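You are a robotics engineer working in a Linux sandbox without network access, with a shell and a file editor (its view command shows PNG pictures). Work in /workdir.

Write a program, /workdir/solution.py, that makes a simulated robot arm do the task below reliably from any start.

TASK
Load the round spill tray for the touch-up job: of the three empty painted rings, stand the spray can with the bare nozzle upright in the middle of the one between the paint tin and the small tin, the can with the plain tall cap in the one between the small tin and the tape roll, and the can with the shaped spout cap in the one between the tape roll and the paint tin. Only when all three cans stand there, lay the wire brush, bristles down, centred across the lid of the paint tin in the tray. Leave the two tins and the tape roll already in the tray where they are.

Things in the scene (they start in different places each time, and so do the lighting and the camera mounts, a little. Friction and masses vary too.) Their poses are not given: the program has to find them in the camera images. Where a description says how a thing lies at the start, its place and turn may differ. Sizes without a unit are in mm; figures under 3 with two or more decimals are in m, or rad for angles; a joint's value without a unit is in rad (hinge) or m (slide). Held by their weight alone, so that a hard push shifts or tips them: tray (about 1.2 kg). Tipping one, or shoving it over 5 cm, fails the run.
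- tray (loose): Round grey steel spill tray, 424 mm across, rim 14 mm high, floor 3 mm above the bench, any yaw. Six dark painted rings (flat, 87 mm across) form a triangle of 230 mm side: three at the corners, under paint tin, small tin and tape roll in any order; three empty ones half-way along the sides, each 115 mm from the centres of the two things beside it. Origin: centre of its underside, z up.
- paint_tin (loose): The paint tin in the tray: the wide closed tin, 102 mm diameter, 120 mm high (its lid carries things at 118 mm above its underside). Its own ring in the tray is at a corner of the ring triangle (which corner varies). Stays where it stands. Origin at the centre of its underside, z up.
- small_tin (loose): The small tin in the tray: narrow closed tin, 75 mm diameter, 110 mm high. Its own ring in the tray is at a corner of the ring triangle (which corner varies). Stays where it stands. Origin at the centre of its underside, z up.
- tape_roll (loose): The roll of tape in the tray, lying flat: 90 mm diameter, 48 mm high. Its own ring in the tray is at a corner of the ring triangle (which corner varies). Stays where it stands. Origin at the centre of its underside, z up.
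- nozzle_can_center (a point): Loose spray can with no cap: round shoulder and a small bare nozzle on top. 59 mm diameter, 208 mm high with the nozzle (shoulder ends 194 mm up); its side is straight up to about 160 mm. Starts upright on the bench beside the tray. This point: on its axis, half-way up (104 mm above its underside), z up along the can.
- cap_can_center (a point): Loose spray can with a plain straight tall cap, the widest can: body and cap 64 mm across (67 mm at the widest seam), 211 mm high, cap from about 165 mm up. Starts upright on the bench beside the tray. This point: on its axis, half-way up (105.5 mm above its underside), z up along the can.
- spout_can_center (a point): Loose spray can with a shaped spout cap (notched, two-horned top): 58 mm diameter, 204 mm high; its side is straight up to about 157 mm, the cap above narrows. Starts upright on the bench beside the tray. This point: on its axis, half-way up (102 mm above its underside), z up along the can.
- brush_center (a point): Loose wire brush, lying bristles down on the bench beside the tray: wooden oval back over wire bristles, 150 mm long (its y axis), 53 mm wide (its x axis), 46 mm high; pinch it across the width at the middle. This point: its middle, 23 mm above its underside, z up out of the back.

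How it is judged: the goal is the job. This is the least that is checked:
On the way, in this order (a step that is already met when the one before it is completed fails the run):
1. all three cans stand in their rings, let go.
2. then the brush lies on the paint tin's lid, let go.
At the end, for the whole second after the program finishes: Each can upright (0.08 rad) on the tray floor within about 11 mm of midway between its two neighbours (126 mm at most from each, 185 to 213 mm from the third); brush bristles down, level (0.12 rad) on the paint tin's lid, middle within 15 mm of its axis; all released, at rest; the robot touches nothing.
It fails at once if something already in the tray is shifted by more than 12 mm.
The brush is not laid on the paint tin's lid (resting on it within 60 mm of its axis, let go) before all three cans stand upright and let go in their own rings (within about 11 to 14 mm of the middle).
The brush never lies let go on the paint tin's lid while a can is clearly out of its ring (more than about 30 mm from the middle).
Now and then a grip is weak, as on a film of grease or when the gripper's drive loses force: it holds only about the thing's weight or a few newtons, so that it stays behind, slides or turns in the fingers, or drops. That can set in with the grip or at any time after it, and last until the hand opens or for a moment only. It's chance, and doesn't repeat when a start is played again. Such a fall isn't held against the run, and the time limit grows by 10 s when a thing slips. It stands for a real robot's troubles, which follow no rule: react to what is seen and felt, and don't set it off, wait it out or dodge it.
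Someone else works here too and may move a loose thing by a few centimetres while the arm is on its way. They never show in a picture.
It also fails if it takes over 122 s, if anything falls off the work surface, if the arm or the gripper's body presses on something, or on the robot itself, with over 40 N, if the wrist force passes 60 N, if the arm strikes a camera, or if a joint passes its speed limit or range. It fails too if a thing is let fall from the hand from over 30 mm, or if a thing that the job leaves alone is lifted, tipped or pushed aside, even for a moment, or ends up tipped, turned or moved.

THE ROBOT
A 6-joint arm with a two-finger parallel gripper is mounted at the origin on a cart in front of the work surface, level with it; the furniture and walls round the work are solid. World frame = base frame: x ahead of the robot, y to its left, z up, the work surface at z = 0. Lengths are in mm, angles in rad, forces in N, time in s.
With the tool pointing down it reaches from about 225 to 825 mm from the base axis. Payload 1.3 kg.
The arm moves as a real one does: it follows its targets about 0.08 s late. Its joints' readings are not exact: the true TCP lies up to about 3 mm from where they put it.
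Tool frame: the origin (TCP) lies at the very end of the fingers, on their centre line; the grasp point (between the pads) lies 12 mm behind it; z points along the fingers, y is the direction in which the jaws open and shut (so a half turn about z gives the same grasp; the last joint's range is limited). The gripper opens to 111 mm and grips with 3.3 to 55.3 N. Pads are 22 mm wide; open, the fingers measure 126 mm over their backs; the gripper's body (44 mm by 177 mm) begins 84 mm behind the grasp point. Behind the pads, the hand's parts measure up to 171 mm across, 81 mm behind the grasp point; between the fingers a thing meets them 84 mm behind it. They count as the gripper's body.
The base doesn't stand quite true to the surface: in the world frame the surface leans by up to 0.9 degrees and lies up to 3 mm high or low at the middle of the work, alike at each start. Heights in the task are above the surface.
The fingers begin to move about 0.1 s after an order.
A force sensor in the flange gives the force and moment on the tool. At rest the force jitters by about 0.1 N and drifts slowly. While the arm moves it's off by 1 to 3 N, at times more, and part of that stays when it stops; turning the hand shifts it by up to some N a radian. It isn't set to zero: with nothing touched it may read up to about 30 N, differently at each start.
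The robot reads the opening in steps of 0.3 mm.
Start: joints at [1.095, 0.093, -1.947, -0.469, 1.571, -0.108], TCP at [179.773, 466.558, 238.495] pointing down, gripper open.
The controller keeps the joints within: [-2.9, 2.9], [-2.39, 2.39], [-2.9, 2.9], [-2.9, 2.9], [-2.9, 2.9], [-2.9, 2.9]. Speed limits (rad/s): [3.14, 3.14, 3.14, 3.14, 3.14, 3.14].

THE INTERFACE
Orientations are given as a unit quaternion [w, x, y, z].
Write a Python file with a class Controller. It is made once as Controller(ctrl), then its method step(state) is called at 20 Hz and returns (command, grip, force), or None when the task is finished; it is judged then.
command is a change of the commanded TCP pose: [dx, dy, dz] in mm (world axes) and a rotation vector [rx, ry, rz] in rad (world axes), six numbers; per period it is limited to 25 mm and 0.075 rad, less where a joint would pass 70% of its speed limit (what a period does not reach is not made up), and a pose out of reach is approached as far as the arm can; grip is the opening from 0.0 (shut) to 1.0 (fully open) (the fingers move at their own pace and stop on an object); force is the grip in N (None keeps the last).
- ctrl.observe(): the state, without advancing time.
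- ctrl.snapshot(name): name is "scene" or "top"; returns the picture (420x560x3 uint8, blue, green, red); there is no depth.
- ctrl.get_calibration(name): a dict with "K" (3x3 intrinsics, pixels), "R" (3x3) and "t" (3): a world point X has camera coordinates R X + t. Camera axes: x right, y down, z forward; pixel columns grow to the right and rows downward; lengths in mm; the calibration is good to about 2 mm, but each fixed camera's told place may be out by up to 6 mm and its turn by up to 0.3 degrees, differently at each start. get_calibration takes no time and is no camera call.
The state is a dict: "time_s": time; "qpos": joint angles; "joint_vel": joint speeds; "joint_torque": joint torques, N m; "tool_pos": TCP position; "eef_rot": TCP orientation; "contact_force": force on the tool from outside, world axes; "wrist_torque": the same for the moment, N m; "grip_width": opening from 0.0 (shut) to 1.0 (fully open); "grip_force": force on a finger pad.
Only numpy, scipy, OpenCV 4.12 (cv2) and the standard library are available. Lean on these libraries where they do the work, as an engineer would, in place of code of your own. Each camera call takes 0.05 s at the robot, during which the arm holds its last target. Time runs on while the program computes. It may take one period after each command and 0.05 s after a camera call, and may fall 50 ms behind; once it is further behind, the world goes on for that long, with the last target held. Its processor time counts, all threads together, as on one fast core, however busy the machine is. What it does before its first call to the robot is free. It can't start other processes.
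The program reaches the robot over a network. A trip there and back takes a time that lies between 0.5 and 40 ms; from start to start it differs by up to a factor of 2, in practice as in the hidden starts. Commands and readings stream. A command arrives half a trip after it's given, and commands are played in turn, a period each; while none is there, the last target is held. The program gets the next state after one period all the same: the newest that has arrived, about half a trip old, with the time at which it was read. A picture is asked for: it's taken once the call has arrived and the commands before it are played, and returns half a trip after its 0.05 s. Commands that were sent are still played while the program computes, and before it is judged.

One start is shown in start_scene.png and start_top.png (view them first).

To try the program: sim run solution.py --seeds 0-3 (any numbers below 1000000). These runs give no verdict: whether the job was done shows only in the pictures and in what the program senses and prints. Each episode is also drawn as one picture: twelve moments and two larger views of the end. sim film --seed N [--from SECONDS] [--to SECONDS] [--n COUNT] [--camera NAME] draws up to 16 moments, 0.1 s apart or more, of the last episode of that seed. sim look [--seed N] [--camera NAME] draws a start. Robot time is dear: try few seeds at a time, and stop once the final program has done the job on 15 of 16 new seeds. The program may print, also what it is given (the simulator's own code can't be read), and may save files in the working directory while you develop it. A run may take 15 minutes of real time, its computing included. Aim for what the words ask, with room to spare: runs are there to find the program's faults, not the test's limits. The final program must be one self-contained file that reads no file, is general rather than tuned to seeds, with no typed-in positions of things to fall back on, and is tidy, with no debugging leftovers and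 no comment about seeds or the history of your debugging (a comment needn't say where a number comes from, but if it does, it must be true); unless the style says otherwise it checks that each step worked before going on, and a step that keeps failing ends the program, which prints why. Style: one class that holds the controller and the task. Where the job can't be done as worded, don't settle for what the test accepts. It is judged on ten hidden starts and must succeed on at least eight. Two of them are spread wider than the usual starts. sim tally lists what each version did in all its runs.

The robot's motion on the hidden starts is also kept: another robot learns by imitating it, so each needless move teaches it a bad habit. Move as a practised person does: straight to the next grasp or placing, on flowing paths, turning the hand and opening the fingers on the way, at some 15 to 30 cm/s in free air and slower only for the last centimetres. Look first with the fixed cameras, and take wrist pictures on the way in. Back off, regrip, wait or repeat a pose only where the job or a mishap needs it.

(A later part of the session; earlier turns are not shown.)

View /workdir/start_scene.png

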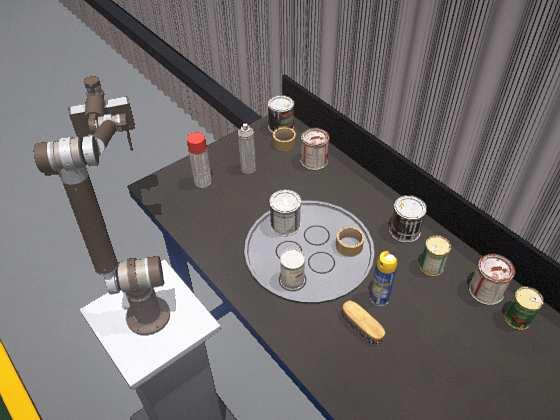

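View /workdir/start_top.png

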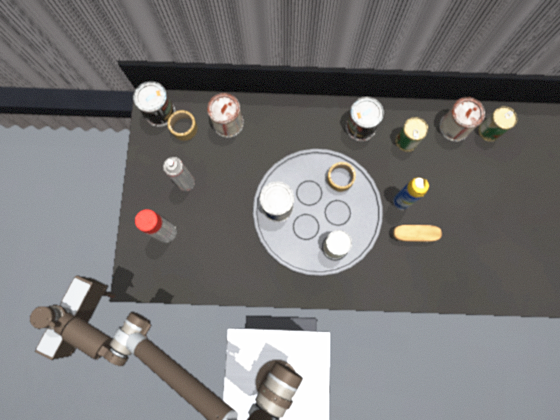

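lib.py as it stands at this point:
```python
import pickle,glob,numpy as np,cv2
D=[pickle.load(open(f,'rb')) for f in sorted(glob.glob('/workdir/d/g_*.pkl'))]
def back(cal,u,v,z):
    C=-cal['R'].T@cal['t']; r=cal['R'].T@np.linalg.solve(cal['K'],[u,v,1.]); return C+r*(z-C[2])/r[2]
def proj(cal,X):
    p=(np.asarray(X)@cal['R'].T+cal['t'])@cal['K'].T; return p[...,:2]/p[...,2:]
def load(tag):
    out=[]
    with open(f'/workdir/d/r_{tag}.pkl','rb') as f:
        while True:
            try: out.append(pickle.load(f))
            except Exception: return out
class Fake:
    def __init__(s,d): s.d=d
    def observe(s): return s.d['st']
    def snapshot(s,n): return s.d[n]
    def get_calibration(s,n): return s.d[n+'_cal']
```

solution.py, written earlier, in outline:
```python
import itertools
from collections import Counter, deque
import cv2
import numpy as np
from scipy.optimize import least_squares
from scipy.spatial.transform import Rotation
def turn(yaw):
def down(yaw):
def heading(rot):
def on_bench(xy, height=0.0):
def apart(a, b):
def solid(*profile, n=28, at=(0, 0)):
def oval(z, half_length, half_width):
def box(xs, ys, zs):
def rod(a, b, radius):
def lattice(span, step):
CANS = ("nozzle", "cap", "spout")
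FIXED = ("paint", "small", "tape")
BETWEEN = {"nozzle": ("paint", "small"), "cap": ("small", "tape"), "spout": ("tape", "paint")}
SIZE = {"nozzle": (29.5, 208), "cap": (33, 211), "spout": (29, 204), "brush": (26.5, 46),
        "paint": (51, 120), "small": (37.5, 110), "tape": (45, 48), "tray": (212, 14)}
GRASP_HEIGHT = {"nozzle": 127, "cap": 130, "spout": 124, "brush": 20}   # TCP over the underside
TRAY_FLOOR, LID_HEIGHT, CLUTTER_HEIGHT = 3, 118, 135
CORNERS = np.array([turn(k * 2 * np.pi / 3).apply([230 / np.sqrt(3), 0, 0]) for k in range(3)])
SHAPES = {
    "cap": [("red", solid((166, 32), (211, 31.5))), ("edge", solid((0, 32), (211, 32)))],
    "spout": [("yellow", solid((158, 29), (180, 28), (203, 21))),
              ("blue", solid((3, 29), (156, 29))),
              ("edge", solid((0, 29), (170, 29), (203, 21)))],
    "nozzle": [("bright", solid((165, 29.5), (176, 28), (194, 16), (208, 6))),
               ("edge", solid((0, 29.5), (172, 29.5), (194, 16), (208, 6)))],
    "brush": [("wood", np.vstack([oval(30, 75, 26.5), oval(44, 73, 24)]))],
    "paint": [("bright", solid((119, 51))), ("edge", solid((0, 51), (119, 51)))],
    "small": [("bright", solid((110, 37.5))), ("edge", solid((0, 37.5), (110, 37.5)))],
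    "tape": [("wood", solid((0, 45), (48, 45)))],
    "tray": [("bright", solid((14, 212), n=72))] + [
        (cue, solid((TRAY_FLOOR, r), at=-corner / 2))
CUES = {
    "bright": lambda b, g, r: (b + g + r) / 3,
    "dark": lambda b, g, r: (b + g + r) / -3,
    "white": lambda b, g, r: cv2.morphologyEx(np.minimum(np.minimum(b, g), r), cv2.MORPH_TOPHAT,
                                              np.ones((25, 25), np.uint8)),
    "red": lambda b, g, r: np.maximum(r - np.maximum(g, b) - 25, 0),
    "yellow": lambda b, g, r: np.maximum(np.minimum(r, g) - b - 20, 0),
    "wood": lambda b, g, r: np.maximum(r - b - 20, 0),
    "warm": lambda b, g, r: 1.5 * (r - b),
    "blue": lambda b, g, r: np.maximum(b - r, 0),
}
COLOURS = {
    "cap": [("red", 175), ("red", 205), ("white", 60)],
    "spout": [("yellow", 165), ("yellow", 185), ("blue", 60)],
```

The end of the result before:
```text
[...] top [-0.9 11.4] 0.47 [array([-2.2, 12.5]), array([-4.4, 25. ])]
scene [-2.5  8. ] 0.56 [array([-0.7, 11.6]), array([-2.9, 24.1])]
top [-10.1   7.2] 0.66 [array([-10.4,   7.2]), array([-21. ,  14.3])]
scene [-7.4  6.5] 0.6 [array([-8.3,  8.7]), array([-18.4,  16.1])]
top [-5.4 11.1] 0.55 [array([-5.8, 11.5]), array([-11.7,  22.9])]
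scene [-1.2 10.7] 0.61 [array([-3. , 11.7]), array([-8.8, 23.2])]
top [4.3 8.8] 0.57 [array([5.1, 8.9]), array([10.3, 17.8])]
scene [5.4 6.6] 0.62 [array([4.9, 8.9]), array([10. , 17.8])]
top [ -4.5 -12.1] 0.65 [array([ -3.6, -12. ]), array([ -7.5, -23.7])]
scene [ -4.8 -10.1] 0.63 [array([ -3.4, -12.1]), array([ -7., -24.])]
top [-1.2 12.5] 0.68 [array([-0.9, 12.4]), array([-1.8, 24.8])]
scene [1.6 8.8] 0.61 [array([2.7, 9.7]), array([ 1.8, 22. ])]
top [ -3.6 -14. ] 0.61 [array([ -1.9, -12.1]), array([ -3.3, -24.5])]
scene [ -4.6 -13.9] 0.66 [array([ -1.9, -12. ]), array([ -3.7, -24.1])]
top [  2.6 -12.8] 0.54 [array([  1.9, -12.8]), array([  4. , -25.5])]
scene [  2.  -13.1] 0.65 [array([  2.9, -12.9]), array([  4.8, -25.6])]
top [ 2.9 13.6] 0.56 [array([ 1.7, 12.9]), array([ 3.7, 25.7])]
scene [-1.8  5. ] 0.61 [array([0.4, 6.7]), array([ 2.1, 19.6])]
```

```bash
cd /workdir; cat > t6.py <<'E'
from lib import *
import solution as S
from solution import solid,oval
from scipy.optimize import minimize
S.Controller.note=lambda s,t:None
C=[]
for d in D[::2]:
    c=S.Controller(Fake(d)); c.step(d['st']); C.append(c)
def mk(name,x):
    if name=='spout': return [("yellow", solid((x[0],x[1]),(x[2],x[3]),(x[4],x[5]))),("blue", solid((x[6],x[7]),(x[0],x[7]))),("edge", solid((0,x[7]),(x[0],x[1]),(x[2],x[3]),(x[4],x[5])))]
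    if name=='nozzle': return [("bright", solid((x[0],x[1]),(x[2],x[3]),(x[4],x[5]),(x[6],6))),("edge", solid((0,x[7]),(x[0],x[1]),(x[2],x[3]),(x[4],x[5]),(x[6],6)))]
    if name=='cap': return [("red", solid((x[0],x[1]),(x[2],x[3]))),("edge", solid((0,x[4]),(x[0],x[1]),(x[2],x[3])))]
    if name=='brush': return [("wood", np.vstack([oval(x[0],x[1],x[2]),oval(x[3],x[4],x[5])]))]
X={'spout':[158,29,180,28,203,21,3,29],'nozzle':[165,29.5,176,28,194,16,208,29.5],'cap':[166,32,211,31.5,32],'brush':[30,75,26.5,44,73,24]}
import sys
name=sys.argv[1];x=np.array(X[name],float)
SI=[c.sights(name) for c in C]
def f(x,pr=False):
    R=[[S.match([s],mk(name,x),c.poses[name],(4,4,0,0)) for s in si] for c,si in zip(C,SI)]
    if pr:
        d=np.array([r[0][0][0]-r[1][0][0] for r in R]); print(name,'top-scene',d.mean(0).round(1),d.std(0).round(1))
    return np.mean([[a[1] for a in r] for r in R])
b=f(x,1);print(b)
for st in (3,2,1,1):
  for i in range(len(x)):
    for sg in(1,-1):
      while True:
        y=x.copy();y[i]+=sg*st*(1 if x[i]>100 else .5);v=f(y)
        if v>b+5e-4:x,b=y,v
        else:break
print(name,x,f(x,1))
E
for n in spout nozzle cap brush; do python3 t6.py $n & done; wait
python3 -c "
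from lib import *
import solution as S
res=pickle.load(open('d/res.pkl','rb'))
rows=[]
for k in('spout','nozzle','brush'):
 for ci,n in enumerate(('top','scene')):
  r=[]
  for j in (1,2,3,9,12,19,23):
    u,v=S.project(res[j][0][ci],res[j][1][k][0]+[0,0,100*(k!='brush')]).astype(int)
    r.append(cv2.resize(D[j][n][v-36:v+36,u-26:u+26],None,fx=4.5,fy=4.5,interpolation=cv2.INTER_CUBIC))
  rows.append(np.hstack(r))
cv2.imwrite('z1.png',np.vstack(rows))"
```

View /workdir/z1.png

```text
brush top-scene [-1.8 -1.6  0. ] [2.6 1.7 0. ]
0.62374925392606
brush top-scene [-1.5 -0.3  0. ] [3.  1.7 0. ]
brush [36.  75.  26.5 44.  74.5 24. ] 0.6301283396572711
cap top-scene [-0.6  1.1  0. ] [2.  1.9 0. ]
0.5930846797362687
cap top-scene [-0.9  0.5  0. ] [1.9 2.1 0. ]
cap [166.   32.  209.   31.5  32. ] 0.5946097644679657
nozzle top-scene [-2.1 -1.4  0. ] [2.5 2.3 0. ]
0.5237012769625551
nozzle top-scene [-1.1  0.6  0. ] [2.4 2.1 0. ]
nozzle [172.   28.5 176.   28.  194.   16.  211.   29.5] 0.5404248486633755
spout top-scene [-1.  -2.9  0. ] [1.7 1.7 0. ]
0.4475582268066172
spout top-scene [-0.7 -1.9  0. ] [1.9 1.4 0. ]
spout [164.   29.  183.   28.  201.   22.5   3.   29. ] 0.45464291977194105
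```

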